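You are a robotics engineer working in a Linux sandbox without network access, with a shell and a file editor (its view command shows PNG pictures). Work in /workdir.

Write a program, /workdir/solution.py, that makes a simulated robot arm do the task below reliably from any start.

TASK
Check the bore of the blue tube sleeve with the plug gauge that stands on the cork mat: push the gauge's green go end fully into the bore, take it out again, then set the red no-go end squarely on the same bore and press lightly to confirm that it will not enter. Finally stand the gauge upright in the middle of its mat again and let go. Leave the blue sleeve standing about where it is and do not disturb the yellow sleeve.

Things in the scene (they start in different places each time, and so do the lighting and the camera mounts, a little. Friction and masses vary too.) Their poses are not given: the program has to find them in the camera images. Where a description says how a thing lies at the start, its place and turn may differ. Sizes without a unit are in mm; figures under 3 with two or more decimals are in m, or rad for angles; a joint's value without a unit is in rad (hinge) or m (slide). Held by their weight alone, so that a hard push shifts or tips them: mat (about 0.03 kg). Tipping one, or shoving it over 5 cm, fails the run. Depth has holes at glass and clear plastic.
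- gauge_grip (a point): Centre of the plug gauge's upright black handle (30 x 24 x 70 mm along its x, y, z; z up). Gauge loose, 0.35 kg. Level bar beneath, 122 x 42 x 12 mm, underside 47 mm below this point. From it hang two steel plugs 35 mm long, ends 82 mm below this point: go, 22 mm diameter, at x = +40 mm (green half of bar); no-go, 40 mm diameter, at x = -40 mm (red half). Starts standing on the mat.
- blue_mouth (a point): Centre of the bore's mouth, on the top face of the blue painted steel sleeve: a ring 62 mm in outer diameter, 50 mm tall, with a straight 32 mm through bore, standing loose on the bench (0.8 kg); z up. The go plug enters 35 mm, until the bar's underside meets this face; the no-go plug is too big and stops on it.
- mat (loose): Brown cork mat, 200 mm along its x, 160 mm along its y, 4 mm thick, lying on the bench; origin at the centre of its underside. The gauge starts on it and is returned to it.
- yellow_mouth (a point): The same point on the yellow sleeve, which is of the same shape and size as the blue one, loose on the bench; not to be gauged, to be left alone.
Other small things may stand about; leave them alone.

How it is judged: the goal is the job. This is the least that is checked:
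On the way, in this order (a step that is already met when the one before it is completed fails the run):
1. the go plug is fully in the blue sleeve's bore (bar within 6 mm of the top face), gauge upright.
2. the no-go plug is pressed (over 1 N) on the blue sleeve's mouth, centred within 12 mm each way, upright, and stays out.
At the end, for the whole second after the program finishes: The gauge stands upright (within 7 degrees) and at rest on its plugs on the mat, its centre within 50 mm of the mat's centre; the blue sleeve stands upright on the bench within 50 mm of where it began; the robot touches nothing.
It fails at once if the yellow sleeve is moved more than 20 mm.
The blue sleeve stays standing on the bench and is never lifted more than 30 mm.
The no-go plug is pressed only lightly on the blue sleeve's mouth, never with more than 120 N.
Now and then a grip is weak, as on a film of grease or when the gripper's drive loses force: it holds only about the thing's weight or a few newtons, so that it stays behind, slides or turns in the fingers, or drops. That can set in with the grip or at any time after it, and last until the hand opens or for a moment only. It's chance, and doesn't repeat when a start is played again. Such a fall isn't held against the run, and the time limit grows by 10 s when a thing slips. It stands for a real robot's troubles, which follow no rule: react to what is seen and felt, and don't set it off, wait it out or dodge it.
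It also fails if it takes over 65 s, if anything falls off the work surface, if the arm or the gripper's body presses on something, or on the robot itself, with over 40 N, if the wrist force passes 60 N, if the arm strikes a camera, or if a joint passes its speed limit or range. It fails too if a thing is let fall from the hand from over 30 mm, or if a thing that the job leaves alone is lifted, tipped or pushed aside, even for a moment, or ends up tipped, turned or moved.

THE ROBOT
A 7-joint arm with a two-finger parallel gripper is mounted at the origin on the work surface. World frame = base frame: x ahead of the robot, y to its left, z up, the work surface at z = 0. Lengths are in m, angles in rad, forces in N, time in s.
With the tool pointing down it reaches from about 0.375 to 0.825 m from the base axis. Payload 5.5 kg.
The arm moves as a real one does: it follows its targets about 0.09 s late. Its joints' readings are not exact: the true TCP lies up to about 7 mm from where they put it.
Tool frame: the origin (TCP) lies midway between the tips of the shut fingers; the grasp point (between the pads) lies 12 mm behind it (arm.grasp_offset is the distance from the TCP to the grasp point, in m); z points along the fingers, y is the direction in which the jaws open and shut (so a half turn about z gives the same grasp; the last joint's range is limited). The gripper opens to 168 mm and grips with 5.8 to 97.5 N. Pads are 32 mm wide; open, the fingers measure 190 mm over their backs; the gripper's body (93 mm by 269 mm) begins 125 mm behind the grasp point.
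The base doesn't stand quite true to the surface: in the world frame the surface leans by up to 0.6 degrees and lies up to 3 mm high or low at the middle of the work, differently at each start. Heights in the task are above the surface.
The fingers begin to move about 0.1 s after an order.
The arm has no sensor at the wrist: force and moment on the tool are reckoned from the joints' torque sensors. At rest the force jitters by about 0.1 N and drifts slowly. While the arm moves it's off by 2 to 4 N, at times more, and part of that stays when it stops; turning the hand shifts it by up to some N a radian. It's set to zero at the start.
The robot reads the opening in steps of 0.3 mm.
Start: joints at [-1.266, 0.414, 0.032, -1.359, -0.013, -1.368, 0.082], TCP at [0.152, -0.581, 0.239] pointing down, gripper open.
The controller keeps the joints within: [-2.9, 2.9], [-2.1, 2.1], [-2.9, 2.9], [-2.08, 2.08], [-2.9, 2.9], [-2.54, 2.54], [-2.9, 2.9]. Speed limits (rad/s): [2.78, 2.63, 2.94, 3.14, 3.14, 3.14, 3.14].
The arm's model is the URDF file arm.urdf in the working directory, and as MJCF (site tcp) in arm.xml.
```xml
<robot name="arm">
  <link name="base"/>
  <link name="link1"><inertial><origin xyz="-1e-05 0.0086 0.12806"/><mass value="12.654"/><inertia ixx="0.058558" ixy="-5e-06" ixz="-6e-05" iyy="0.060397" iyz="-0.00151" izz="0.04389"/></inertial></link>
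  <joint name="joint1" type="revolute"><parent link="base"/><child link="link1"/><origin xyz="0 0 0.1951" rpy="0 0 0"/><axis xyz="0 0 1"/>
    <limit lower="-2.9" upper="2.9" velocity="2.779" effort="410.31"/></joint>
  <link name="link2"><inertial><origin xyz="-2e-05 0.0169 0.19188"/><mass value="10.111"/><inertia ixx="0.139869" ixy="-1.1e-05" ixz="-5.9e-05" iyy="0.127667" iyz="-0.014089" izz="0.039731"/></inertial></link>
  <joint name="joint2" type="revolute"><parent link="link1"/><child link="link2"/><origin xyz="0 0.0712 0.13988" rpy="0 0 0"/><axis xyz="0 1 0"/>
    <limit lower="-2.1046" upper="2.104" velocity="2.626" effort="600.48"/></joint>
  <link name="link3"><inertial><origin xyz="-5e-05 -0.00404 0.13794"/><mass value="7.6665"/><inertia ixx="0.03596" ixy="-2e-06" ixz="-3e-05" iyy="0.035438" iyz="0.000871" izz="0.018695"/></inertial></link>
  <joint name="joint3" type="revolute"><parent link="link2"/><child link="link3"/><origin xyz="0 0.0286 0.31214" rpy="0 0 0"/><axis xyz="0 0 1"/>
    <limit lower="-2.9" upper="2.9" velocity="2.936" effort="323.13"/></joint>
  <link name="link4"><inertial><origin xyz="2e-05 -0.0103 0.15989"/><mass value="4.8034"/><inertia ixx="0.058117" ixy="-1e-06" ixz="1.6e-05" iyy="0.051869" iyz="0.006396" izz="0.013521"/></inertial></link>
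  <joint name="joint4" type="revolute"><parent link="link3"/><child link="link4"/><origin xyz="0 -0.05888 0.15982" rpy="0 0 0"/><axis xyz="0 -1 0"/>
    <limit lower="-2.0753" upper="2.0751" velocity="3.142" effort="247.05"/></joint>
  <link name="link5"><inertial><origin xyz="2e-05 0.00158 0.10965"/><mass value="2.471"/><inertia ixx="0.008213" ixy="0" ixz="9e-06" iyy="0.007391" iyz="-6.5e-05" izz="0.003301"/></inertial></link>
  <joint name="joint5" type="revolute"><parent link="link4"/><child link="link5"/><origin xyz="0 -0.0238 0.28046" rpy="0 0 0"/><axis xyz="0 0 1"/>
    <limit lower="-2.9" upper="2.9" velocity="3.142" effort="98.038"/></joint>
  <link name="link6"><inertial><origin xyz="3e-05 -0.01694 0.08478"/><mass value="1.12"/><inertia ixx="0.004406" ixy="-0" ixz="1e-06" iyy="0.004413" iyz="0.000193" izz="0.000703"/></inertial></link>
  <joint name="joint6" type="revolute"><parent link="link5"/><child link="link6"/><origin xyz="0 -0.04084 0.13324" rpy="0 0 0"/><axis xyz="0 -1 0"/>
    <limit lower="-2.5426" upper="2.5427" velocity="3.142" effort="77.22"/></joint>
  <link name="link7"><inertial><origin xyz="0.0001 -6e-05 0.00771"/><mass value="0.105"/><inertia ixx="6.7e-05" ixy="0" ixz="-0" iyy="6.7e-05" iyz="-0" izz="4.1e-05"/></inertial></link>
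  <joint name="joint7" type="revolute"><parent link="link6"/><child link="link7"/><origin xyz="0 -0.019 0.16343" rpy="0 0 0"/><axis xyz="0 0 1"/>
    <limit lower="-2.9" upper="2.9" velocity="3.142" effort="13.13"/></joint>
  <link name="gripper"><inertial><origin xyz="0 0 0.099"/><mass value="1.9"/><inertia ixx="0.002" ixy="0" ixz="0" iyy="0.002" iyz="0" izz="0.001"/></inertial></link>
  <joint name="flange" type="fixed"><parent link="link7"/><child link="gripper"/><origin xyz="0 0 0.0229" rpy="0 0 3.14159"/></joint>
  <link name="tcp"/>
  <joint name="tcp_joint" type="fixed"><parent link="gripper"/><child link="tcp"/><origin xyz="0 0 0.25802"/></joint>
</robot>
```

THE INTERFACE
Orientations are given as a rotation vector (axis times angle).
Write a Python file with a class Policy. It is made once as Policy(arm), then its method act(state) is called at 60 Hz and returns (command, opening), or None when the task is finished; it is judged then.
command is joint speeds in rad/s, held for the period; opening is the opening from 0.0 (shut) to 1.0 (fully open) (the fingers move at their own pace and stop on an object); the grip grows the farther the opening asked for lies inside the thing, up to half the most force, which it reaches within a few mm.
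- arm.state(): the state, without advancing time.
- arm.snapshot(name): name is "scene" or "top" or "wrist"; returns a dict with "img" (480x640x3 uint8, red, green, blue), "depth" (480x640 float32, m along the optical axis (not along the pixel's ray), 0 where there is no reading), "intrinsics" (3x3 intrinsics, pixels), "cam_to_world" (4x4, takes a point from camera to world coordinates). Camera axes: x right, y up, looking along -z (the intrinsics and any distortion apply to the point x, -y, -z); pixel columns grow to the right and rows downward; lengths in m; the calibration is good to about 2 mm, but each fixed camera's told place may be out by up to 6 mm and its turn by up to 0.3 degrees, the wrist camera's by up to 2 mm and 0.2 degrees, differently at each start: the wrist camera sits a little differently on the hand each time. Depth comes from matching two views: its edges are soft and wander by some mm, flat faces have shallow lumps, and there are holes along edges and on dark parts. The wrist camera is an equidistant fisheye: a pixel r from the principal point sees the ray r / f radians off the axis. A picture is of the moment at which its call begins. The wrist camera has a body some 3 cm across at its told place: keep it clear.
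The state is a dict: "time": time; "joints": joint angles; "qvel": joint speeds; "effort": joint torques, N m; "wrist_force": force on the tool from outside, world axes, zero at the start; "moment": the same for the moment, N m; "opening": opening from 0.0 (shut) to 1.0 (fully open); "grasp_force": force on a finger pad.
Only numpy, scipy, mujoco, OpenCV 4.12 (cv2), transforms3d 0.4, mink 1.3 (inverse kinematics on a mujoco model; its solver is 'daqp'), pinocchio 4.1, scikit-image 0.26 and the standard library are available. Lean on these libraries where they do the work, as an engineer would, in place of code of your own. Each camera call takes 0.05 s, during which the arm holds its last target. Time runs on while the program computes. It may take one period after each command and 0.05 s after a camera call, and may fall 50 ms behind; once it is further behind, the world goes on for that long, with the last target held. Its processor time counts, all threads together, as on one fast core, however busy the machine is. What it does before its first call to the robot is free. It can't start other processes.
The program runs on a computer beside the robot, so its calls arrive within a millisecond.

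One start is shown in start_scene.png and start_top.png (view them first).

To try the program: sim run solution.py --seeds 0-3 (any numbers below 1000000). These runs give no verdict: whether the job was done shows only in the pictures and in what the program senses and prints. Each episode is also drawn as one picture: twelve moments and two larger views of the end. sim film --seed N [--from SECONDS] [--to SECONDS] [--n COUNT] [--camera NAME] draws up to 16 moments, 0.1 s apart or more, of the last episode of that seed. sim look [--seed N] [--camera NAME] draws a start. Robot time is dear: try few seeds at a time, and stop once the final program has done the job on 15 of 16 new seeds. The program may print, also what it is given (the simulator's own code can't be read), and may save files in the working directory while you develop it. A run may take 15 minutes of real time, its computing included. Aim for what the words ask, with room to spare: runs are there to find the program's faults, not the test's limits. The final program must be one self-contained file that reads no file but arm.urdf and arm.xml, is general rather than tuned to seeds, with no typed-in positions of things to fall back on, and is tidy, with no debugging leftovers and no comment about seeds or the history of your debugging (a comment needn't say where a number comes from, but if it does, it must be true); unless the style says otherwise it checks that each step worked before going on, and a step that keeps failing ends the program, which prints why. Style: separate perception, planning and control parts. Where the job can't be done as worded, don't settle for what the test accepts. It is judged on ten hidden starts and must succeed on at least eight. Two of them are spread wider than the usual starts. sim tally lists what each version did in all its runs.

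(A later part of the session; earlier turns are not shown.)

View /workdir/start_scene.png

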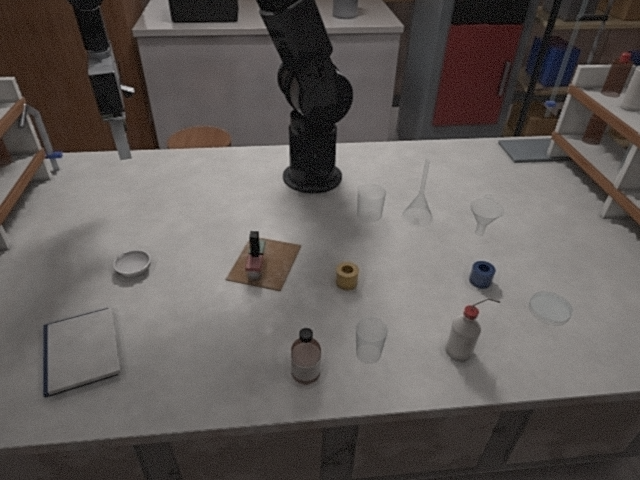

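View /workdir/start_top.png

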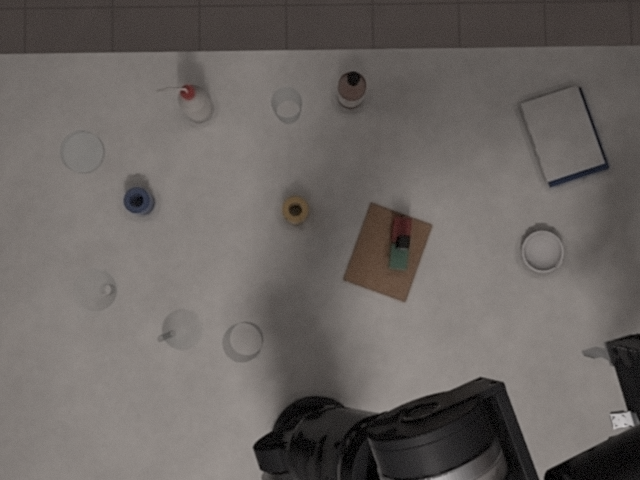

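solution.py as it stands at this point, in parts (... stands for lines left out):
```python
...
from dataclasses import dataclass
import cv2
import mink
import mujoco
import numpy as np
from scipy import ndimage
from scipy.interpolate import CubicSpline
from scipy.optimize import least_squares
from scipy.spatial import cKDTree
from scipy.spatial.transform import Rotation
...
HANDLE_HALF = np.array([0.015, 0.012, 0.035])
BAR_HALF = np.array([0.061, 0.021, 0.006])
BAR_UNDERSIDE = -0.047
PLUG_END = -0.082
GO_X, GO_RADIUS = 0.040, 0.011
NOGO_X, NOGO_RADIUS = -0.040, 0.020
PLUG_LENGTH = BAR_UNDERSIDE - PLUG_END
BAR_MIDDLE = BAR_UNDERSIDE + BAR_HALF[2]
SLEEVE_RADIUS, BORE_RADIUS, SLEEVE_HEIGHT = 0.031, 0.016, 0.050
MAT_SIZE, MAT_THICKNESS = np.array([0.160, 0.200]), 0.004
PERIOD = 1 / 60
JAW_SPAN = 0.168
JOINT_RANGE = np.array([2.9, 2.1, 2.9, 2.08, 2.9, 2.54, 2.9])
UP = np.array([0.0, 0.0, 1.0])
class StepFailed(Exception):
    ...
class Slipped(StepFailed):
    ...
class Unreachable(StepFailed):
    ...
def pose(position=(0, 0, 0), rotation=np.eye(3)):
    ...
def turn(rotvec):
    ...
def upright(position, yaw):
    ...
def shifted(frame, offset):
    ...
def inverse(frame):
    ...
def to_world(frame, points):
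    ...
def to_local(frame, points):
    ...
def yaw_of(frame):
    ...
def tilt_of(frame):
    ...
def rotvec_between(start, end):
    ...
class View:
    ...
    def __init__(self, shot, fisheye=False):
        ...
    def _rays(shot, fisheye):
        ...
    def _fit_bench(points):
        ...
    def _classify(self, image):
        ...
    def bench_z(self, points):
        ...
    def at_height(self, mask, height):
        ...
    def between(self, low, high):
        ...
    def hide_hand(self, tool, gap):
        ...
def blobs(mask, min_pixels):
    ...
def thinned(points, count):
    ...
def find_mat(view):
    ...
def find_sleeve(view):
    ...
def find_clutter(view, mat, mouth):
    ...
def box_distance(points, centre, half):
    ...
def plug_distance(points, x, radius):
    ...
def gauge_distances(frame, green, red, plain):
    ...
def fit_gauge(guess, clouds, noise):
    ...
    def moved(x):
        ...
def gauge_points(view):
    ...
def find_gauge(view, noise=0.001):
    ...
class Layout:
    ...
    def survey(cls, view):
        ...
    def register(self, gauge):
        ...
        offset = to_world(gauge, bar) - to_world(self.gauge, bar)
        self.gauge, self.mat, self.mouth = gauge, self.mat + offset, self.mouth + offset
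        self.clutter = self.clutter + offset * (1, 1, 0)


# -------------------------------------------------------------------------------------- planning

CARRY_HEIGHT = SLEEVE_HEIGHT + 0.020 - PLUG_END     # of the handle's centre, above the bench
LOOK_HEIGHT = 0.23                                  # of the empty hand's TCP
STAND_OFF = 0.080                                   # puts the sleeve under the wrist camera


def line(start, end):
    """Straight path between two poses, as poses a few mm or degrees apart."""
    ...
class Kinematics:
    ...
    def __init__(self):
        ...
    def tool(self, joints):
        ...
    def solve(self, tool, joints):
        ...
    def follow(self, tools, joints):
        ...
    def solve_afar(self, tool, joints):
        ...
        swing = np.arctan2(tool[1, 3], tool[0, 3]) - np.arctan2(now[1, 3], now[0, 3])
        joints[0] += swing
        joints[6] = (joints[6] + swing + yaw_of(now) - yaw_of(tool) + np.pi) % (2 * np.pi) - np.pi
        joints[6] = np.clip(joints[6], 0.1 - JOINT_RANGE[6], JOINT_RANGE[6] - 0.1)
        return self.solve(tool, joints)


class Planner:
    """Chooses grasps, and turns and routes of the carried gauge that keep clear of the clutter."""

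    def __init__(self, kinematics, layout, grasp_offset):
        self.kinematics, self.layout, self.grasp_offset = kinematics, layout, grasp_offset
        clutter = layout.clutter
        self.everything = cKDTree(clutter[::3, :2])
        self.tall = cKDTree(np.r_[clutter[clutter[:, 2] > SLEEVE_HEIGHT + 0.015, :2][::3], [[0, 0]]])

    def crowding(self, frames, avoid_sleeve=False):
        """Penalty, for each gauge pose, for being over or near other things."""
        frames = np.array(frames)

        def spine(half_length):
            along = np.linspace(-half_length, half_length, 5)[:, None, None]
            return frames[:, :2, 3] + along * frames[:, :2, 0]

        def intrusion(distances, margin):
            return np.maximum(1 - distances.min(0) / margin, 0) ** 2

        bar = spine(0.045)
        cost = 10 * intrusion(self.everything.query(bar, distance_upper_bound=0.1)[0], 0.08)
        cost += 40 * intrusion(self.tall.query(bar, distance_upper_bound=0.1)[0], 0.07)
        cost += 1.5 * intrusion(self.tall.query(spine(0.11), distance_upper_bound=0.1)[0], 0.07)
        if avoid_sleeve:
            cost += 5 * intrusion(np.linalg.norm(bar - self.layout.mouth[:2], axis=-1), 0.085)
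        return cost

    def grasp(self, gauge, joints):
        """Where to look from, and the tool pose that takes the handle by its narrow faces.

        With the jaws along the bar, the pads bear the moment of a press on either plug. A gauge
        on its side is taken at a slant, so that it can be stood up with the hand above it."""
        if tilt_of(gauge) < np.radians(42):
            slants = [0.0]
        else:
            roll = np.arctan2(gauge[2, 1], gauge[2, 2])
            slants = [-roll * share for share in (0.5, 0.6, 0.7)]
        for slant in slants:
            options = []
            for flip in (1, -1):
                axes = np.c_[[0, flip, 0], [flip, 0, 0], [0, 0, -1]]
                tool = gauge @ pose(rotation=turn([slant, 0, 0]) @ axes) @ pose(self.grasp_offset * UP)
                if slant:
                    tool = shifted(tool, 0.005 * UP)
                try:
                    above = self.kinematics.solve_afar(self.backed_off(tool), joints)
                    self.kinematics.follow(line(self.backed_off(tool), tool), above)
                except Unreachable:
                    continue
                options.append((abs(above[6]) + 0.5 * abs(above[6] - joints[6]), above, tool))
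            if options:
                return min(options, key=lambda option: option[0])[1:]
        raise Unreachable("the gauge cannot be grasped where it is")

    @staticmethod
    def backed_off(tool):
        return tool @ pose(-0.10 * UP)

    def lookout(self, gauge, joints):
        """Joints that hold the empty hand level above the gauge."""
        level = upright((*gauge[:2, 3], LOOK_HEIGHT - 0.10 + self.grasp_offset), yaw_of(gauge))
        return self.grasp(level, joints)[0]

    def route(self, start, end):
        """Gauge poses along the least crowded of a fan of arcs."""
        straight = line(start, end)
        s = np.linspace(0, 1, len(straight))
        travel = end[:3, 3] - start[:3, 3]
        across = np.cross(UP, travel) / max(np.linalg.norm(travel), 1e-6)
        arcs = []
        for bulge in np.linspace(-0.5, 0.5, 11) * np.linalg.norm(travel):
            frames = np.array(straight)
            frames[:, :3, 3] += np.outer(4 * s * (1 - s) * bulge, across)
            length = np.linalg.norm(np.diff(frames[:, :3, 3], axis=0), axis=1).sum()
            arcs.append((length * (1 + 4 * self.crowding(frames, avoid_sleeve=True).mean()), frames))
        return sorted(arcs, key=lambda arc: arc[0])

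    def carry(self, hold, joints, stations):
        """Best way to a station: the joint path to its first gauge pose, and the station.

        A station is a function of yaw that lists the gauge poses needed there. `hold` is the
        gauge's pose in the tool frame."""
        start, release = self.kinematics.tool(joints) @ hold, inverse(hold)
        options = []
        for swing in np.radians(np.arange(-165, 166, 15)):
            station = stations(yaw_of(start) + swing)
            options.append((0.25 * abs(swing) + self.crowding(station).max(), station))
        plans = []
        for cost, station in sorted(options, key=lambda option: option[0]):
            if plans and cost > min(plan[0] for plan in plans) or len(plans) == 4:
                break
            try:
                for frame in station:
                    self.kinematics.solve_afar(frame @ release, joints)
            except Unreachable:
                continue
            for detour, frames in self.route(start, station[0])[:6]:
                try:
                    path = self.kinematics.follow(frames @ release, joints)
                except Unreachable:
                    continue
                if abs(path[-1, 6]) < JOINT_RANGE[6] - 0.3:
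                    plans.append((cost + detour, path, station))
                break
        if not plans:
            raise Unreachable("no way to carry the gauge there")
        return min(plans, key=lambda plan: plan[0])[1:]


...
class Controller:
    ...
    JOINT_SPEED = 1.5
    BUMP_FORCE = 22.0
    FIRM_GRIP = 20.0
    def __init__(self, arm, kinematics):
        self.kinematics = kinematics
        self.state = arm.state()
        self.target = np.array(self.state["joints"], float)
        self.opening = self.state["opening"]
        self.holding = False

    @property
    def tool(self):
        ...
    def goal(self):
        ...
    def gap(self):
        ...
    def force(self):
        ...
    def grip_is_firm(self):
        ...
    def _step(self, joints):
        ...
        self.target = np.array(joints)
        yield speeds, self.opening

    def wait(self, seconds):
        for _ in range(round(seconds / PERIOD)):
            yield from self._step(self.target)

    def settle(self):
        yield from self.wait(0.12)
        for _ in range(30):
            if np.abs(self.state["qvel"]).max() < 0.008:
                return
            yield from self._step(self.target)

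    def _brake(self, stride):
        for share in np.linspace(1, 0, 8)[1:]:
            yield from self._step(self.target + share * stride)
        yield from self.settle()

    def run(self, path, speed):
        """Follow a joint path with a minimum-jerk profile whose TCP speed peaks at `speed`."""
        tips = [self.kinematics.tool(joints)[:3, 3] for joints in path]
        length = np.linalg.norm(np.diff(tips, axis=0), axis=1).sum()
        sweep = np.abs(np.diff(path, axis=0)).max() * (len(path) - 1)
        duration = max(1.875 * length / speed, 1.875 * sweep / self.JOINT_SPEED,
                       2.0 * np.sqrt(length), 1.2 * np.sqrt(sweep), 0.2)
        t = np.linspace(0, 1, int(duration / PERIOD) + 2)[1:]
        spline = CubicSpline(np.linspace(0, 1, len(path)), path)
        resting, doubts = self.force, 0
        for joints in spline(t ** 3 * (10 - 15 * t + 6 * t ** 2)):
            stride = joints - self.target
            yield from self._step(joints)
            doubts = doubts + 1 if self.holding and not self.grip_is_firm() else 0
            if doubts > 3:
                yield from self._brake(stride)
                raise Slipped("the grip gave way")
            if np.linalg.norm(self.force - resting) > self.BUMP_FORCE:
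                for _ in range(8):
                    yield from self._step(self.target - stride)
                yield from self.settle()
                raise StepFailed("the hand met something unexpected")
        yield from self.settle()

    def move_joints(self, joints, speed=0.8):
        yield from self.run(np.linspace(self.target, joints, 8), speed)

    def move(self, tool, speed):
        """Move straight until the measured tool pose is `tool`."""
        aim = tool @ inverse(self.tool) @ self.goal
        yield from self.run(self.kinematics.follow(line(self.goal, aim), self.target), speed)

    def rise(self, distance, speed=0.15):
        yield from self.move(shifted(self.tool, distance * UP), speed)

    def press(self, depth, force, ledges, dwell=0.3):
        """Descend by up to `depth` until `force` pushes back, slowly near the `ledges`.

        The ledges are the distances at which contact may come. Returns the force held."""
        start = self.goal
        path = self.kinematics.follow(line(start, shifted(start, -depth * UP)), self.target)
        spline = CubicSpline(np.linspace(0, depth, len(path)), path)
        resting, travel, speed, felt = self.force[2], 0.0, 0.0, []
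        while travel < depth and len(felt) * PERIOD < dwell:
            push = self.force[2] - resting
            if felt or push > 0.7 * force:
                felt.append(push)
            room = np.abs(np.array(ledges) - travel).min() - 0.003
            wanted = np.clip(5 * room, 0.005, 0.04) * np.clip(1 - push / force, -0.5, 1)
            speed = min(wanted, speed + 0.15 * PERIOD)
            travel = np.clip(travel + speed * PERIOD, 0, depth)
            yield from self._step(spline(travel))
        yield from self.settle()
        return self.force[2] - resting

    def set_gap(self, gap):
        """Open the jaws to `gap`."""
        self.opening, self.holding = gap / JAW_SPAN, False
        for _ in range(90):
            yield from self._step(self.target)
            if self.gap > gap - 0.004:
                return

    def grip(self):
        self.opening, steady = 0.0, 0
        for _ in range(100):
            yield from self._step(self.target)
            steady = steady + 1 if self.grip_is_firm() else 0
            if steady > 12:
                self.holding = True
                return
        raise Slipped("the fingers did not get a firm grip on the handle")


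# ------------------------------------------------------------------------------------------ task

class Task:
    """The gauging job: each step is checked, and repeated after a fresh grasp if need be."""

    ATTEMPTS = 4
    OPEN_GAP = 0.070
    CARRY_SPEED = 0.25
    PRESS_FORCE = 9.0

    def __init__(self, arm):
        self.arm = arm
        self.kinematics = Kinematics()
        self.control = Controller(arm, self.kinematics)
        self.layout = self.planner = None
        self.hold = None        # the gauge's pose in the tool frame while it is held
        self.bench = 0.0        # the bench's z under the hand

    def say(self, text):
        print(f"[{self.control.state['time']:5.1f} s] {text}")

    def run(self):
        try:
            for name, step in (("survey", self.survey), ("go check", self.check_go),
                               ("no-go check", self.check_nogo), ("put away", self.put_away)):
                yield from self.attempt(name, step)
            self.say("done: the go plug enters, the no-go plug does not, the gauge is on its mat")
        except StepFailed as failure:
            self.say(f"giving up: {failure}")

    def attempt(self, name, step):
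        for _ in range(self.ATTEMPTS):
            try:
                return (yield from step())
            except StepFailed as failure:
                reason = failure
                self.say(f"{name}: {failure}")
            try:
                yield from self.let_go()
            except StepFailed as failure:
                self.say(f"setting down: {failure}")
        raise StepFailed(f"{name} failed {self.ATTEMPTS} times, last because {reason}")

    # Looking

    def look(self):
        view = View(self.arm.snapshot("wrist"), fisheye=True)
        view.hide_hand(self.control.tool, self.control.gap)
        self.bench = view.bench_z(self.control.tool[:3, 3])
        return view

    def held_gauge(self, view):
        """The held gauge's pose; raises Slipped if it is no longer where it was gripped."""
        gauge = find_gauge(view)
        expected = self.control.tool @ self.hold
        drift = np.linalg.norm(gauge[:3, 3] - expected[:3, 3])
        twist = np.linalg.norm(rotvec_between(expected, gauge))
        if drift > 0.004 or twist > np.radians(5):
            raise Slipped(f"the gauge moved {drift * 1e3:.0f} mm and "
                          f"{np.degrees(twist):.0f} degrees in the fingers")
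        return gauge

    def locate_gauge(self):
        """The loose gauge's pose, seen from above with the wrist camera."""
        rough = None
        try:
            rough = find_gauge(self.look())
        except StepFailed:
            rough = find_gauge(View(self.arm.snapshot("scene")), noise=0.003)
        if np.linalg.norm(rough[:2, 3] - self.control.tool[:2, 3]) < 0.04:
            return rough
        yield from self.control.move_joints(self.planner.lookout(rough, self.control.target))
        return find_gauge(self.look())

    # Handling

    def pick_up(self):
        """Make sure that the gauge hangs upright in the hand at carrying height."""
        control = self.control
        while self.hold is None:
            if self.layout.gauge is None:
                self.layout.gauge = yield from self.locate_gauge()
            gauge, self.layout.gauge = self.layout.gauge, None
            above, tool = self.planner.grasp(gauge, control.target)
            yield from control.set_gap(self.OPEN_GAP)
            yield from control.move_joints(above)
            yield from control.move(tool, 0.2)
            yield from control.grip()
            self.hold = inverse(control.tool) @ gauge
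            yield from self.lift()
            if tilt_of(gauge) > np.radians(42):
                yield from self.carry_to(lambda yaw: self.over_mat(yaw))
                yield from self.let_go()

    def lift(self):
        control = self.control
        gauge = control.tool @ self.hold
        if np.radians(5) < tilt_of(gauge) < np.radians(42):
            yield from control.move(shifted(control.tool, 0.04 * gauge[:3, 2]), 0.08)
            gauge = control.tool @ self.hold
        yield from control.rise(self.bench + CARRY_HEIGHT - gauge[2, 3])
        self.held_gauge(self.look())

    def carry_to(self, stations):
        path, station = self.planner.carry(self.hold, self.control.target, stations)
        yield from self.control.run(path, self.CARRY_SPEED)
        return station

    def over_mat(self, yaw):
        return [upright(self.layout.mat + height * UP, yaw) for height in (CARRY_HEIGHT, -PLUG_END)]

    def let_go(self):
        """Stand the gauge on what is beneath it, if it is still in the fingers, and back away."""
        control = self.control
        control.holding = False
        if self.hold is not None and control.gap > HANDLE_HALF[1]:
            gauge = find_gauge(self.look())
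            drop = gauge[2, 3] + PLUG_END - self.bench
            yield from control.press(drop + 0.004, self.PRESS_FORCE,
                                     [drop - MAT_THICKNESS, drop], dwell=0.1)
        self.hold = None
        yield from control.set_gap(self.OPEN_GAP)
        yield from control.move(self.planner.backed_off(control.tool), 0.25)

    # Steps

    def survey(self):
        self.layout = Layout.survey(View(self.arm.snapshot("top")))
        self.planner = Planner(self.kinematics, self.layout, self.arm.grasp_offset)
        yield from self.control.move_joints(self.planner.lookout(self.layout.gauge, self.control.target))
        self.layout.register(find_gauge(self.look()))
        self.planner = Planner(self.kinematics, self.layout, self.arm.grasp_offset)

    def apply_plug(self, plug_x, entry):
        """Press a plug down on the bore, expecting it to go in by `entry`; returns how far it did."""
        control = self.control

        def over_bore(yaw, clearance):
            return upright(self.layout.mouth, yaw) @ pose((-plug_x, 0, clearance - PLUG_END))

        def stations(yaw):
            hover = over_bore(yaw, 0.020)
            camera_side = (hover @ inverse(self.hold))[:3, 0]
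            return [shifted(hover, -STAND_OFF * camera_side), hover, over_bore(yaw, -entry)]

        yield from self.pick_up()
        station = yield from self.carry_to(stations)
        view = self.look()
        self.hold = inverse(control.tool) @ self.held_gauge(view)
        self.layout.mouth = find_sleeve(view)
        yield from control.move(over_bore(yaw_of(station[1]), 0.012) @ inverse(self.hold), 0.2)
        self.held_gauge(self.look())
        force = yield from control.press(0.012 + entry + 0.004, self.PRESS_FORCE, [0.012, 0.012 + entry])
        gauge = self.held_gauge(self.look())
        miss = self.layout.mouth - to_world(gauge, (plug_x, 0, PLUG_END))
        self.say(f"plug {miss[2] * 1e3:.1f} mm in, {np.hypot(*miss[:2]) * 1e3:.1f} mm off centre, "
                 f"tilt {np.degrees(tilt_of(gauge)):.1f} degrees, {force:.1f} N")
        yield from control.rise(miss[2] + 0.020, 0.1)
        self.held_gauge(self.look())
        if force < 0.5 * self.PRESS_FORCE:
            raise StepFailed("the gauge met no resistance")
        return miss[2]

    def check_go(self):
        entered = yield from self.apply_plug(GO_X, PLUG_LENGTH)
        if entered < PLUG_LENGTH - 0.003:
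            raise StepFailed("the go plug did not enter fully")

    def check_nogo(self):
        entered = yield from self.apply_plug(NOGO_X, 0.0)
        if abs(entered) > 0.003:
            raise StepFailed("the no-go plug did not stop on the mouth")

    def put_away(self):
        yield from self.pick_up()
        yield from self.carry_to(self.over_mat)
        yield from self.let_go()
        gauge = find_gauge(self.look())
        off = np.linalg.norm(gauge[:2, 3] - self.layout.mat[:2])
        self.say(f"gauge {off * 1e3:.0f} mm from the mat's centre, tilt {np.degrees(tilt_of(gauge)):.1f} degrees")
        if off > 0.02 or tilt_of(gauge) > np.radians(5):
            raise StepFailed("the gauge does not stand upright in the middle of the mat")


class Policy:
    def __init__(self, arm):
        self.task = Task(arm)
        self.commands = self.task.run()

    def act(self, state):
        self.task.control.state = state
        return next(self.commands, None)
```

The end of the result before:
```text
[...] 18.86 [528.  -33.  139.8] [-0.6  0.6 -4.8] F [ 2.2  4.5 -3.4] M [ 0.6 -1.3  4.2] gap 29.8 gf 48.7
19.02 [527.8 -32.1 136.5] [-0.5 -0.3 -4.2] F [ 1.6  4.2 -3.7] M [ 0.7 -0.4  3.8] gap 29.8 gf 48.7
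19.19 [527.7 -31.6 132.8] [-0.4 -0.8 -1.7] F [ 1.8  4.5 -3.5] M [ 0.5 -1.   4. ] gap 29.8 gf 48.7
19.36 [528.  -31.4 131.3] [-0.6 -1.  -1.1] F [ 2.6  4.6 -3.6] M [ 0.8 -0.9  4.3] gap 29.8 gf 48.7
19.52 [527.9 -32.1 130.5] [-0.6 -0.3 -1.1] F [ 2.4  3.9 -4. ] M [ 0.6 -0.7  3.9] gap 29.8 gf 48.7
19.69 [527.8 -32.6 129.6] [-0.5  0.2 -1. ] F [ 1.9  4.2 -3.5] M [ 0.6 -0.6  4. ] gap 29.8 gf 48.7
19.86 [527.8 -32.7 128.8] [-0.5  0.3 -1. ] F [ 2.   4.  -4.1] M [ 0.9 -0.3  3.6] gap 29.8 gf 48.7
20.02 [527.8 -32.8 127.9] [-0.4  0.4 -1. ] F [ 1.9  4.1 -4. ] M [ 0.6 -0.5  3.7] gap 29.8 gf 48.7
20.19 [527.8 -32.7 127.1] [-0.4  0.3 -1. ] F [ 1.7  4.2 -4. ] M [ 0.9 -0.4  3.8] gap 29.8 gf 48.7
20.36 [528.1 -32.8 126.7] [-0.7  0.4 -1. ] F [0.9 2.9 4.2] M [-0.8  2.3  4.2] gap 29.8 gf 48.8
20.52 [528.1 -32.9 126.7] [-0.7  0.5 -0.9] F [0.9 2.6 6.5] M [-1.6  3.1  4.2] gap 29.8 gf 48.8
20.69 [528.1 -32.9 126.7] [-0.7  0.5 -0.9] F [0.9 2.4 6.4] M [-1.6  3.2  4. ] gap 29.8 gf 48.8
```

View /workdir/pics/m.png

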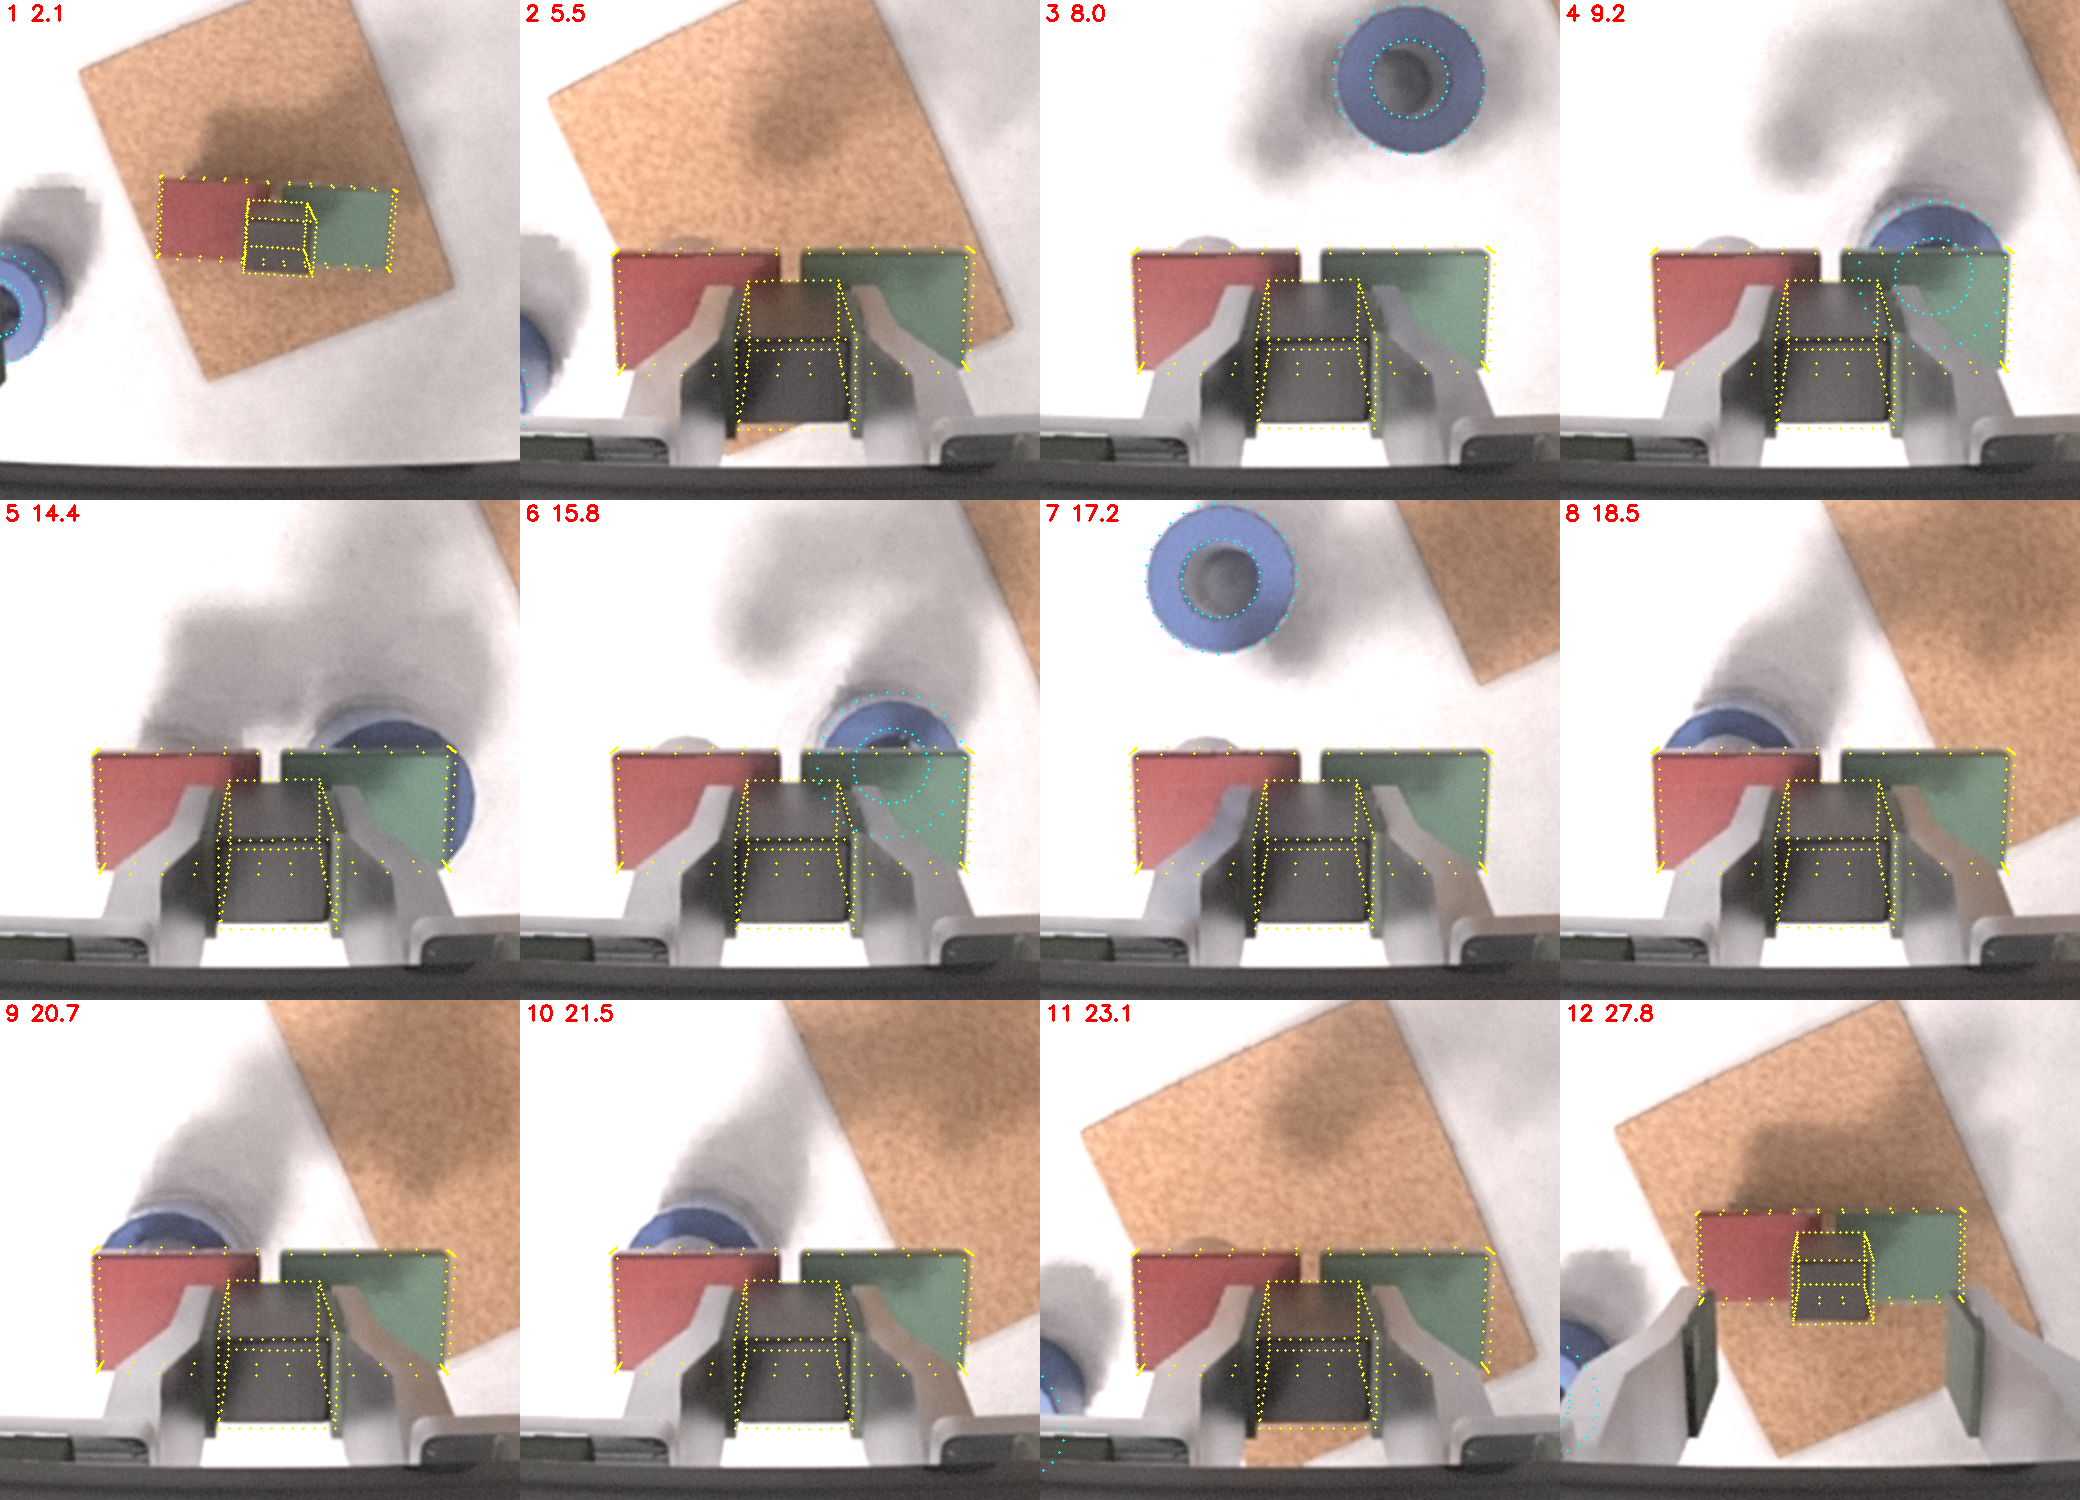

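```bash
cd /workdir; cat > edit.py <<'E'
s=open('solution.py').read()
def cut(a,b,new):
    global s
    i=s.index(a); j=s.index(b,i) if b else len(s); s=s[:i]+new+s[j:]
def rep(a,b):
    global s
    assert s.count(a)==1,a; s=s.replace(a,b)
cut('CARRY_HEIGHT = SLEEVE','def line(','''CLEARANCE = 0.015                                     # of the carried plugs, above a sleeve
CARRY_HEIGHT = SLEEVE_HEIGHT + CLEARANCE - PLUG_END   # of the handle's centre, above the bench
LOOK_HEIGHT = 0.22                                    # of the empty hand's TCP, above the bench
STAND_OFF = 0.080                                     # puts the sleeve under the wrist camera
APPROACH = 0.10                                       # straight run-in to a grasp
GRASP_DROP = 0.008                                    # of the pads, below the handle's centre
TOPPLED = np.radians(42)                              # tilt beyond which the gauge counts as lying


''')
cut('class Planner:','    def route(','''class Planner:
    """Chooses grasps, and turns and routes of the carried gauge that keep clear of the clutter."""

    # Centres of spheres, about 5 cm in radius, that fill the gripper's body and the wrist.
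    HAND_SPHERES = np.array([(0, y, -0.18) for y in np.linspace(-0.1, 0.1, 5)]
                            + [(0, 0, z) for z in (-0.26, -0.34, -0.42)])

    def __init__(self, kinematics, layout, grasp_offset):
        self.kinematics, self.layout, self.grasp_offset = kinematics, layout, grasp_offset
        clutter = np.r_[layout.clutter[::4], [(0, 0, 0.3)]]
        self.footprints = cKDTree(clutter[:, :2])
        self.tall_footprints = cKDTree(clutter[clutter[:, 2] > SLEEVE_HEIGHT + 0.012, :2])
        self.bodies = cKDTree(np.r_[clutter, clutter * (1, 1, 0.6)])

    @staticmethod
    def _intrusion(tree, points, margin):
        """0 for point sets (last but one axis) farther than `margin` from the tree, 1 at contact."""
        nearest = tree.query(points, distance_upper_bound=margin)[0].min(-1)
        return np.maximum(1 - nearest / margin, 0) ** 2

    def hand_crowding(self, tools):
        spheres = np.array([to_world(tool, self.HAND_SPHERES) for tool in tools])
        return 25 * self._intrusion(self.bodies, spheres, 0.08)

    def crowding(self, frames, hold, avoid_sleeve=False):
        """Penalty, for each pose of the held gauge, for being over or near other things."""
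        frames = np.array(frames)
        bar = frames[:, None, :2, 3] + np.linspace(-0.045, 0.045, 5)[:, None] * frames[:, None, :2, 0]
        cost = self.hand_crowding(frames @ inverse(hold))
        cost += 10 * self._intrusion(self.footprints, bar, 0.08)
        cost += 40 * self._intrusion(self.tall_footprints, bar, 0.07)
        if avoid_sleeve:
            cost += 5 * self._intrusion(cKDTree([self.layout.mouth[:2]]), bar, 0.085)
        return cost

    def grasp_poses(self, gauge):
        """Tool poses that take the handle with the jaws along the bar.

        That way the pads bear the moment of a press on either plug. A gauge on its side is taken
        at a slant, so that it can be stood up with the hand still above it."""
        if tilt_of(gauge) < TOPPLED:
            centre, slants = gauge @ pose(-GRASP_DROP * UP), [0.0]
        else:
            roll = np.arctan2(gauge[2, 1], gauge[2, 2])
            centre, slants = shifted(gauge, 0.005 * UP), -roll * np.array([0.55, 0.7])
        return [centre @ pose(rotation=turn([slant, 0, 0]) @ np.c_[[0, flip, 0], [flip, 0, 0], -UP])
                @ pose(self.grasp_offset * UP) for slant in slants for flip in (1, -1)]

    def _best_approach(self, tools, run_in, joints):
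        """The handiest of some tool poses, and the joints that stand `run_in` short of it."""
        options = []
        for rank, tool in enumerate(tools):
            short = tool @ pose(-run_in * UP)
            try:
                start = self.kinematics.solve_afar(short, joints)
                self.kinematics.follow(line(short, tool), start)
            except Unreachable:
                continue
            cost = abs(start[6]) + 0.5 * abs(start[6] - joints[6]) + self.hand_crowding([tool])[0]
            options.append((cost + rank // 2, start, tool))
        if not options:
            raise Unreachable("the gauge is out of reach")
        return min(options, key=lambda option: option[0])[1:]

    def grasp(self, gauge, joints):
        return self._best_approach(self.grasp_poses(gauge), APPROACH, joints)

    def lookout(self, gauge, joints):
        """Joints that hold the empty hand level above the gauge."""
        tools = self.grasp_poses(upright(gauge[:3, 3], yaw_of(gauge)))
        for tool in tools:
            tool[2, 3] = self.layout.mat[2] + LOOK_HEIGHT
        return self._best_approach(tools, 0.0, joints)[0]

    def ledges(self, gauge, bench):
        """The drops at which a hanging gauge may meet something; it comes to rest at the last.

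        Also tells whether that is on the sleeve. Both are None if it hangs over the sleeve's edge."""
        mouth = self.layout.mouth
        go, nogo = to_world(gauge, [(GO_X, 0, PLUG_END), (NOGO_X, 0, PLUG_END)]) - mouth
        if np.hypot(*go[:2]) < BORE_RADIUS - GO_RADIUS + 0.002:
            return [go[2], go[2] + PLUG_LENGTH], True
        if np.hypot(*nogo[:2]) < 0.010:
            return [nogo[2]], True
        if min(np.hypot(*go[:2]) - GO_RADIUS, np.hypot(*nogo[:2]) - NOGO_RADIUS,
               np.hypot(*(go + nogo)[:2]) / 2 - BAR_HALF[1]) < SLEEVE_RADIUS + 0.005:
            return None, None
        drop = min(go[2], nogo[2]) + mouth[2] - bench
        return [drop - MAT_THICKNESS, drop], False

''')
rep('def route(self, start, end):','def route(self, start, end, hold):')
rep('"""Gauge poses along the least crowded of a fan of arcs."""','"""A fan of arcs between two gauge poses, as (cost, poses), the least crowded first."""')
rep("""            arcs.append((length * (1 + 4 * self.crowding(frames, avoid_sleeve=True).mean()), frames))""",
"""            crowding = self.crowding(frames, hold, avoid_sleeve=True).mean()
            arcs.append((length * (1 + 4 * crowding), frames))""")
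rep('self.crowding(station).max()','self.crowding(station, hold).max()')
rep('self.route(start, station[0])[:6]','self.route(start, station[0], hold)[:6]')
rep('if plans and cost > min(plan[0] for plan in plans) or len(plans) == 4:','if len(plans) == 4 or any(cost > plan[0] for plan in plans):')
cut('    def settle(self):','    def _brake','''    def settle(self):
        """Wait, briefly, until the arm is still and has caught up with its target."""
        yield from self.wait(0.12)
        for _ in range(30):
            lag = np.linalg.norm(self.tool[:3, 3] - self.goal[:3, 3])
            if lag < 0.0015 and np.abs(self.state["qvel"]).max() < 0.008:
                return
            yield from self._step(self.target)

''')
rep('''        resting, doubts = self.force, 0
''','''        resting = self.force
''')
rep('''            doubts = doubts + 1 if self.holding and not self.grip_is_firm() else 0
            if doubts > 3:
                yield from self._brake(stride)
                raise Slipped("the grip gave way")
''','''            yield from self._guard_grip(stride)
''')
cut('    def _brake','    def run(','''    def _guard_grip(self, stride):
        """Brake and raise Slipped once the grip has felt wrong for a few periods."""
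        self.doubts = self.doubts + 1 if self.holding and not self.grip_is_firm() else 0
        if self.doubts > 3:
            reason = (f"the grip gave way ({self.gap * 1e3:.0f} mm, "
                      f"{self.state['grasp_force']:.0f} N)")
            for share in np.linspace(1, 0, 8)[1:]:
                yield from self._step(self.target + share * stride)
            yield from self.settle()
            raise Slipped(reason)

''')
rep('''        self.holding = False

    @property
    def tool''','''        self.holding, self.doubts = False, 0

    @property
    def tool''')
cut('    def move(self','    def set_gap','''    def move(self, tool, speed):
        yield from self.run(self.kinematics.follow(line(self.goal, tool), self.target), speed)

    def shift(self, offset, speed):
        yield from self.move(shifted(self.goal, offset), speed)

    def press(self, ledges, force, dwell):
        """Descend until `force` has pushed back for `dwell`; returns the force then held.

        The ledges are the drops at which contact may come. The arm creeps past them and gives up
        a little below the last. Between them the force reading's drift is tared away."""
        start, depth = self.goal, max(ledges[-1], 0) + 0.004
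        path = self.kinematics.follow(line(start, shifted(start, -depth * UP)), self.target)
        spline = CubicSpline(np.linspace(0, depth, len(path)), path)
        resting, travel, speed, pressed = self.force[2], 0.0, 0.0, 0.0
        while travel < depth and pressed < dwell:
            push = self.force[2] - resting
            room = np.abs(np.array(ledges) - travel).min() - 0.003
            if pressed or push > 0.7 * force:
                pressed += PERIOD
            elif room > 0:
                resting += push * PERIOD / 0.5
            wanted = np.clip(5 * room, 0.005, 0.04) * np.clip(1 - push / force, -0.5, 1)
            speed = min(wanted, speed + 0.15 * PERIOD)
            travel = np.clip(travel + speed * PERIOD, 0, depth)
            yield from self._step(spline(travel))
            yield from self._guard_grip(np.zeros(7))
        yield from self.settle()
        return self.force[2] - resting

''')
rep('''        self.opening, steady = 0.0, 0
''','''        """Close on the handle with the full gripping force."""
        self.opening, steady = 0.0, 0
''')
cut('class Task:','class Policy:','''class Task:
    """The gauging job: each step is checked and, if need be, repeated with a fresh grasp."""

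    ATTEMPTS = 5
    OPEN_GAP = 0.070
    CAGE_GAP = 0.040        # frees the handle, yet keeps the gauge from toppling off the sleeve
    CARRY_SPEED = 0.22
    PRESS_FORCE = 9.0
    HOVER = 0.010           # of a plug above the mouth, before it is pressed down

    def __init__(self, arm):
        self.arm = arm
        self.kinematics = Kinematics()
        self.control = Controller(arm, self.kinematics)
        self.layout = self.planner = None
        self.sighting = None    # the loose gauge's pose, while it is known
        self.hold = None        # the gauge's pose in the tool frame, while it is held
        self.slipped = False    # whether the present grasp must be renewed
        self.caged = False      # whether the present grasp was renewed on top of the sleeve
        self.bench = 0.0        # the bench's z under the hand

    def say(self, text):
        print(f"[{self.control.state['time']:5.1f} s] {text}")

    def run(self):
        steps = (("survey", self.survey), ("go check", self.check_go),
                 ("no-go check", self.check_nogo), ("putting away", self.put_away))
        for name, step in steps:
            if not (yield from self.attempt(name, step)):
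                self.say(f"giving up: {name} failed {self.ATTEMPTS} times, for the reasons above")
                if self.hold is not None and step != self.put_away:
                    yield from self.attempt("putting away", self.put_away)
                return
        self.say("done: the go plug enters, the no-go plug does not, the gauge is back on its mat")

    def attempt(self, name, step):
        for _ in range(self.ATTEMPTS):
            try:
                yield from step()
                return True
            except StepFailed as failure:
                self.say(f"{name}: {failure}")
                self.slipped |= isinstance(failure, Slipped)
                yield from self.control.wait(0.2)
        return False

    # Looking

    def look(self):
        view = View(self.arm.snapshot("wrist"), fisheye=True)
        view.hide_hand(self.control.tool, self.control.gap)
        self.bench = view.bench_z(self.control.tool[:3, 3])
        return view

    def held_gauge(self, view, tolerance=0.004):
        """The held gauge's pose; raises Slipped if it is no longer where it was gripped."""
        try:
            gauge = find_gauge(view)
        except StepFailed as failure:
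            raise Slipped(failure) from failure
        expected = self.control.tool @ self.hold
        drift = np.linalg.norm(gauge[:3, 3] - expected[:3, 3])
        twist = np.linalg.norm(rotvec_between(expected, gauge))
        if drift > tolerance or twist * BAR_HALF[0] > tolerance:
            raise Slipped(f"the gauge moved {drift * 1e3:.0f} mm and "
                          f"{np.degrees(twist):.0f} degrees in the fingers")
        return gauge

    def locate_gauge(self):
        """The loose gauge's pose, seen from above with the wrist camera."""
        control = self.control
        try:
            gauge = find_gauge(self.look())
            if np.linalg.norm(gauge[:2, 3] - control.tool[:2, 3]) < 0.04:
                return gauge
        except StepFailed:
            gauge = find_gauge(View(self.arm.snapshot("scene")), noise=0.003)
        yield from control.move_joints(self.planner.lookout(gauge, control.target))
        return find_gauge(self.look())

    # Handling

    def secure(self):
        """From any state, get the gauge hanging upright in a sound grip at carrying height."""
        if self.slipped:
            yield from self.renew_grasp()
        if self.hold is None:
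            yield from self.pick_up()
        yield from self.lift()
        if -self.hold[2, 2] < np.cos(np.radians(25)):
            yield from self.carry_to(self.over_mat)
            yield from self.set_down()
            yield from self.let_go()
            yield from self.pick_up()
            yield from self.lift()

    def pick_up(self):
        control = self.control
        gauge, self.sighting = self.sighting, None
        if gauge is None:
            yield from self.let_go()
            gauge = yield from self.locate_gauge()
        start, tool = self.planner.grasp(gauge, control.target)
        control.order_gap(self.OPEN_GAP)
        yield from control.move_joints(start)
        yield from control.set_gap(self.OPEN_GAP)
        yield from control.move(tool, 0.15)
        yield from self.take_hold(gauge)

    def take_hold(self, gauge):
        self.hold, self.fresh = inverse(self.control.tool) @ gauge, True
        yield from self.control.grip()

    def lift(self):
        """Raise the gauge to carrying height: gently near the sleeve, and along its axis if it leans."""
        control = self.control
        gauge = control.tool @ self.hold
        near_sleeve = np.linalg.norm(gauge[:2, 3] - self.layout.mouth[:2]) < 0.06
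        speed = 0.06 if near_sleeve else 0.15
        if np.radians(5) < tilt_of(gauge) < TOPPLED and gauge[2, 3] < self.bench + CARRY_HEIGHT - 0.02:
            yield from control.shift(0.04 * gauge[:3, 2], speed)
        rise = self.bench + CARRY_HEIGHT - (control.goal @ self.hold)[2, 3]
        if rise > 0.002:
            yield from control.shift(rise * UP, speed)
        self.hold = inverse(control.tool) @ self.held_gauge(self.look(), 0.008 if self.fresh else 0.004)
        self.fresh = False

    def carry_to(self, stations):
        path, station = self.planner.carry(self.hold, self.control.target, stations)
        yield from self.control.run(path, self.CARRY_SPEED)
        return station

    def over_mat(self, yaw):
        heights = (CARRY_HEIGHT - MAT_THICKNESS, -PLUG_END)
        return [upright(self.layout.mat + height * UP, yaw) for height in heights]

    def set_down(self):
        """Lower the gauge until it is seen to rest on something; returns whether that is the sleeve."""
        control = self.control
        control.holding = False
        for lowered in range(4):
            gauge = find_gauge(self.look())
            if control.gap < HANDLE_HALF[1]:
                return False
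            ledges, on_sleeve = self.planner.ledges(gauge, self.bench)
            if ledges is None:
                away = (gauge[:3, 3] - self.layout.mouth) * (1, 1, 0)
                side = gauge[:3, 1] * (1, 1, 0) * np.copysign(1, away @ gauge[:3, 1])
                yield from control.shift(max(self.bench + CARRY_HEIGHT - gauge[2, 3], 0.002) * UP, 0.06)
                yield from control.shift(side * (STAND_OFF - away @ side), 0.12)
            elif ledges[-1] < (MAT_THICKNESS + 0.002 if lowered and not on_sleeve else 0.002):
                return on_sleeve
            else:
                yield from control.press(ledges, self.PRESS_FORCE, dwell=0.1)
        raise Slipped("the gauge does not come to rest")

    def let_go(self):
        """Open the hand and back it away to where its camera has a good view."""
        control = self.control
        self.hold, self.caged = None, False
        yield from control.set_gap(self.OPEN_GAP)
        rise = self.bench + LOOK_HEIGHT - control.goal[2, 3]
        if rise > 0.01 and control.goal[2, 2] > -0.99:
            yield from control.move(control.goal @ pose(-0.07 * UP), 0.2)
            rise = self.bench + LOOK_HEIGHT - control.goal[2, 3]
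        if rise > 0.01:
            yield from control.shift(rise * UP, 0.3)

    def renew_grasp(self):
        """After a slip, let the gauge rest before the hand opens.

        On the sleeve it would topple if let go, so there the fingers only part a little and close
        again. Elsewhere, or if that did not help, it is left to be picked up afresh."""
        control = self.control
        in_fingers = control.gap > HANDLE_HALF[1]
        on_sleeve = in_fingers and (yield from self.set_down())
        self.slipped = False
        if on_sleeve and not self.caged:
            self.caged = True
            gauge = find_gauge(self.look())
            tool = max(self.planner.grasp_poses(gauge), key=lambda t: t[:3, 0] @ control.goal[:3, 0])
            yield from control.set_gap(self.CAGE_GAP)
            yield from control.move(tool, 0.1)
            yield from self.take_hold(gauge)
        else:
            yield from self.let_go()

    # Steps

    def survey(self):
        """Find everything with the top camera, then the gauge again with the wrist camera."""
        control = self.control
        if self.layout is None:
            self.layout = Layout.survey(View(self.arm.snapshot("top")))
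        self.planner = Planner(self.kinematics, self.layout, self.arm.grasp_offset)
        yield from control.move_joints(self.planner.lookout(self.layout.gauge, control.target))
        self.sighting = find_gauge(self.look())
        self.layout.register(self.sighting)
        self.planner = Planner(self.kinematics, self.layout, self.arm.grasp_offset)

    def apply_plug(self, name, plug_x, entry):
        """Press a plug down on the bore and check that it stops `entry` deep, square and centred."""
        control = self.control

        def over_bore(yaw, height):
            return upright(self.layout.mouth, yaw) @ pose((-plug_x, 0, height - PLUG_END))

        def stations(yaw):
            hover = over_bore(yaw, CLEARANCE)
            camera_side = (hover @ inverse(self.hold))[:3, 0]
            return [shifted(hover, -STAND_OFF * camera_side), hover, over_bore(yaw, -entry)]

        def plug_end():
            gauge = self.held_gauge(self.look())
            return to_world(gauge, (plug_x, 0, PLUG_END)) - self.layout.mouth, tilt_of(gauge)

        yield from self.secure()
        station = yield from self.carry_to(stations)
        view = self.look()
        self.hold = inverse(control.tool) @ self.held_gauge(view)
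        self.layout.mouth = find_sleeve(view)
        yield from control.move(over_bore(yaw_of(station[1]), self.HOVER) @ inverse(self.hold), 0.15)
        height = plug_end()[0][2]
        force = yield from control.press([height, height + entry], self.PRESS_FORCE, dwell=0.5)
        end, tilt = plug_end()
        depth, off_centre = -end[2], np.hypot(*end[:2])
        reading = (f"the {name} plug stops {depth * 1e3:.1f} mm deep under {force:.1f} N, "
                   f"{off_centre * 1e3:.1f} mm off centre, {np.degrees(tilt):.1f} degrees off upright")
        if force < 0.5 * self.PRESS_FORCE and depth > entry - 0.003:
            raise Slipped(f"no firm contact: {reading}")
        if abs(depth - entry) > 0.003 or off_centre > 0.006 or tilt > np.radians(3):
            raise StepFailed(reading)
        self.say(reading)

    def check_go(self):
        yield from self.apply_plug("go", GO_X, PLUG_LENGTH)

    def check_nogo(self):
        yield from self.apply_plug("no-go", NOGO_X, 0.0)

    def put_away(self):
        yield from self.secure()
        yield from self.carry_to(self.over_mat)
        self.held_gauge(self.look())
        yield from self.set_down()
        yield from self.let_go()
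        gauge = yield from self.locate_gauge()
        off_centre, tilt = np.linalg.norm(gauge[:2, 3] - self.layout.mat[:2]), tilt_of(gauge)
        reading = (f"the gauge stands {off_centre * 1e3:.0f} mm from the mat's centre, "
                   f"{np.degrees(tilt):.1f} degrees off upright")
        if off_centre > 0.015 or tilt > np.radians(4):
            raise StepFailed(reading)
        self.say(reading)


''')
rep('''        self.slipped = False    # whether''','''        self.fresh = False      # whether the hold has yet to be measured in the hand
        self.slipped = False    # whether''')
rep('''    def set_gap(self, gap):
        """Open the jaws to `gap`."""
        self.opening, self.holding = gap / JAW_SPAN, False
        for _ in range(90):
            yield from self._step(self.target)
            if self.gap > gap - 0.004:
                return
''','''    def order_gap(self, gap):
        self.opening, self.holding = gap / JAW_SPAN, False

    def set_gap(self, gap):
        """Bring the jaws to `gap` and wait for them."""
        self.order_gap(gap)
        for _ in range(90):
            if abs(self.gap - gap) < 0.002:
                return
            yield from self._step(self.target)
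        raise StepFailed("the jaws do not reach the opening asked for")
''')
open('solution.py','w').write(s)
E
python3 edit.py && cat solution.py logtail.py > dev.py && time sim run dev.py --seeds 2-7
```

```text
seed 2: ran (3.09 s, 0.54 s of it while the program computed)
  peaks (forces smoothed over 0.04 s; joint_speed as a share of its limit): {'wrist_N': 0.04, 'joint_speed': 0.0}
  printed:
    [  0.0 s] survey: the blue sleeve is not seen standing on the bench
    [  0.4 s] survey: the blue sleeve is not seen standing on the bench
    [  0.8 s] survey: the blue sleeve is not seen standing on the bench
    [  1.1 s] survey: the blue sleeve is not seen standing on the bench
    [  1.4 s] survey: the blue sleeve is not seen standing on the bench
    [  1.8 s] giving up: survey failed 5 times, for the reasons above
    log 85533
seed 3: ran (39.69 s, 1.76 s of it while the program computed)
  peaks (forces smoothed over 0.04 s; joint_speed as a share of its limit): {'wrist_N': 7.6, 'joint_speed': 0.47}
  printed:
    [ 18.4 s] the go plug stops 34.5 mm deep under 11.1 N, 1.9 mm off centre, 0.2 degrees off upright
    [ 27.1 s] the no-go plug stops 0.5 mm deep under 9.5 N, 0.7 mm off centre, 0.2 degrees off upright
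    [ 38.2 s] the gauge stands 1 mm from the mat's centre, 0.7 degrees off upright
    [ 38.2 s] done: the go plug enters, the no-go plug does not, the gauge is back on its mat
    log 4f1dd
seed 4: ran (33.01 s, 1.66 s of it while the program computed)
  peaks (forces smoothed over 0.04 s; joint_speed as a share of its limit): {'wrist_N': 8.1, 'joint_speed': 0.4}
  printed:
    [ 14.8 s] the go plug stops 35.7 mm deep under 10.4 N, 1.7 mm off centre, 0.1 degrees off upright
    [ 22.2 s] the no-go plug stops 0.9 mm deep under 12.0 N, 1.5 mm off centre, 0.2 degrees off upright
    [ 31.5 s] the gauge stands 1 mm from the mat's centre, 0.1 degrees off upright
    [ 31.5 s] done: the go plug enters, the no-go plug does not, the gauge is back on its mat
    log a8213
seed 5: ran (37.61 s, 1.77 s of it while the program computed)
  peaks (forces smoothed over 0.04 s; joint_speed as a share of its limit): {'wrist_N': 11.29, 'joint_speed': 0.47}
  printed:
    [ 17.1 s] the go plug stops 35.2 mm deep under 13.5 N, 0.4 mm off centre, 0.1 degrees off upright
    [ 24.8 s] the no-go plug stops -0.6 mm deep under 11.4 N, 1.2 mm off centre, 0.2 degrees off upright
    [ 36.1 s] the gauge stands 2 mm from the mat's centre, 0.7 degrees off upright
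    [ 36.1 s] done: the go plug enters, the no-go plug does not, the gauge is back on its mat
    log eda6d
seed 6: ran (2.55 s)
  peaks (forces smoothed over 0.04 s; joint_speed as a share of its limit): {'wrist_N': 0.05, 'joint_speed': 0.0}
  printed:
    [  0.0 s] survey: the gauge is not in view
    [  0.2 s] survey: the gauge is not in view
    [  0.5 s] survey: the gauge is not in view
    [  0.8 s] survey: the gauge is not in view
    [  1.0 s] survey: the gauge is not in view
    [  1.2 s] giving up: survey failed 5 times, for the reasons above
    log 56cda
seed 7: ran (35.28 s, 1.74 s of it while the program computed)
  peaks (forces smoothed over 0.04 s; joint_speed as a share of its limit): {'wrist_N': 10.51, 'joint_speed': 0.47}
  printed:
    [ 16.5 s] the go plug stops 35.6 mm deep under 13.2 N, 1.0 mm off centre, 0.3 degrees off upright
    [ 24.1 s] the no-go plug stops 0.2 mm deep under 13.1 N, 0.9 mm off centre, 0.2 degrees off upright
    [ 33.8 s] the gauge stands 1 mm from the mat's centre, 0.8 degrees off upright
    [ 33.8 s] done: the go plug enters, the no-go plug does not, the gauge is back on its mat
    log cd531
seed 2 drawn, picture: /workdir/pics/film_8_2.png
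seed 3 drawn, picture: /workdir/pics/film_8_3.png
seed 4 drawn, picture: /workdir/pics/film_8_4.png
seed 5 drawn, picture: /workdir/pics/film_8_5.png
seed 6 drawn, picture: /workdir/pics/film_8_6.png
seed 7 drawn, picture: /workdir/pics/film_8_7.png
6 run

real	0m58.859s
user	0m0.035s
sys	0m0.007s
```

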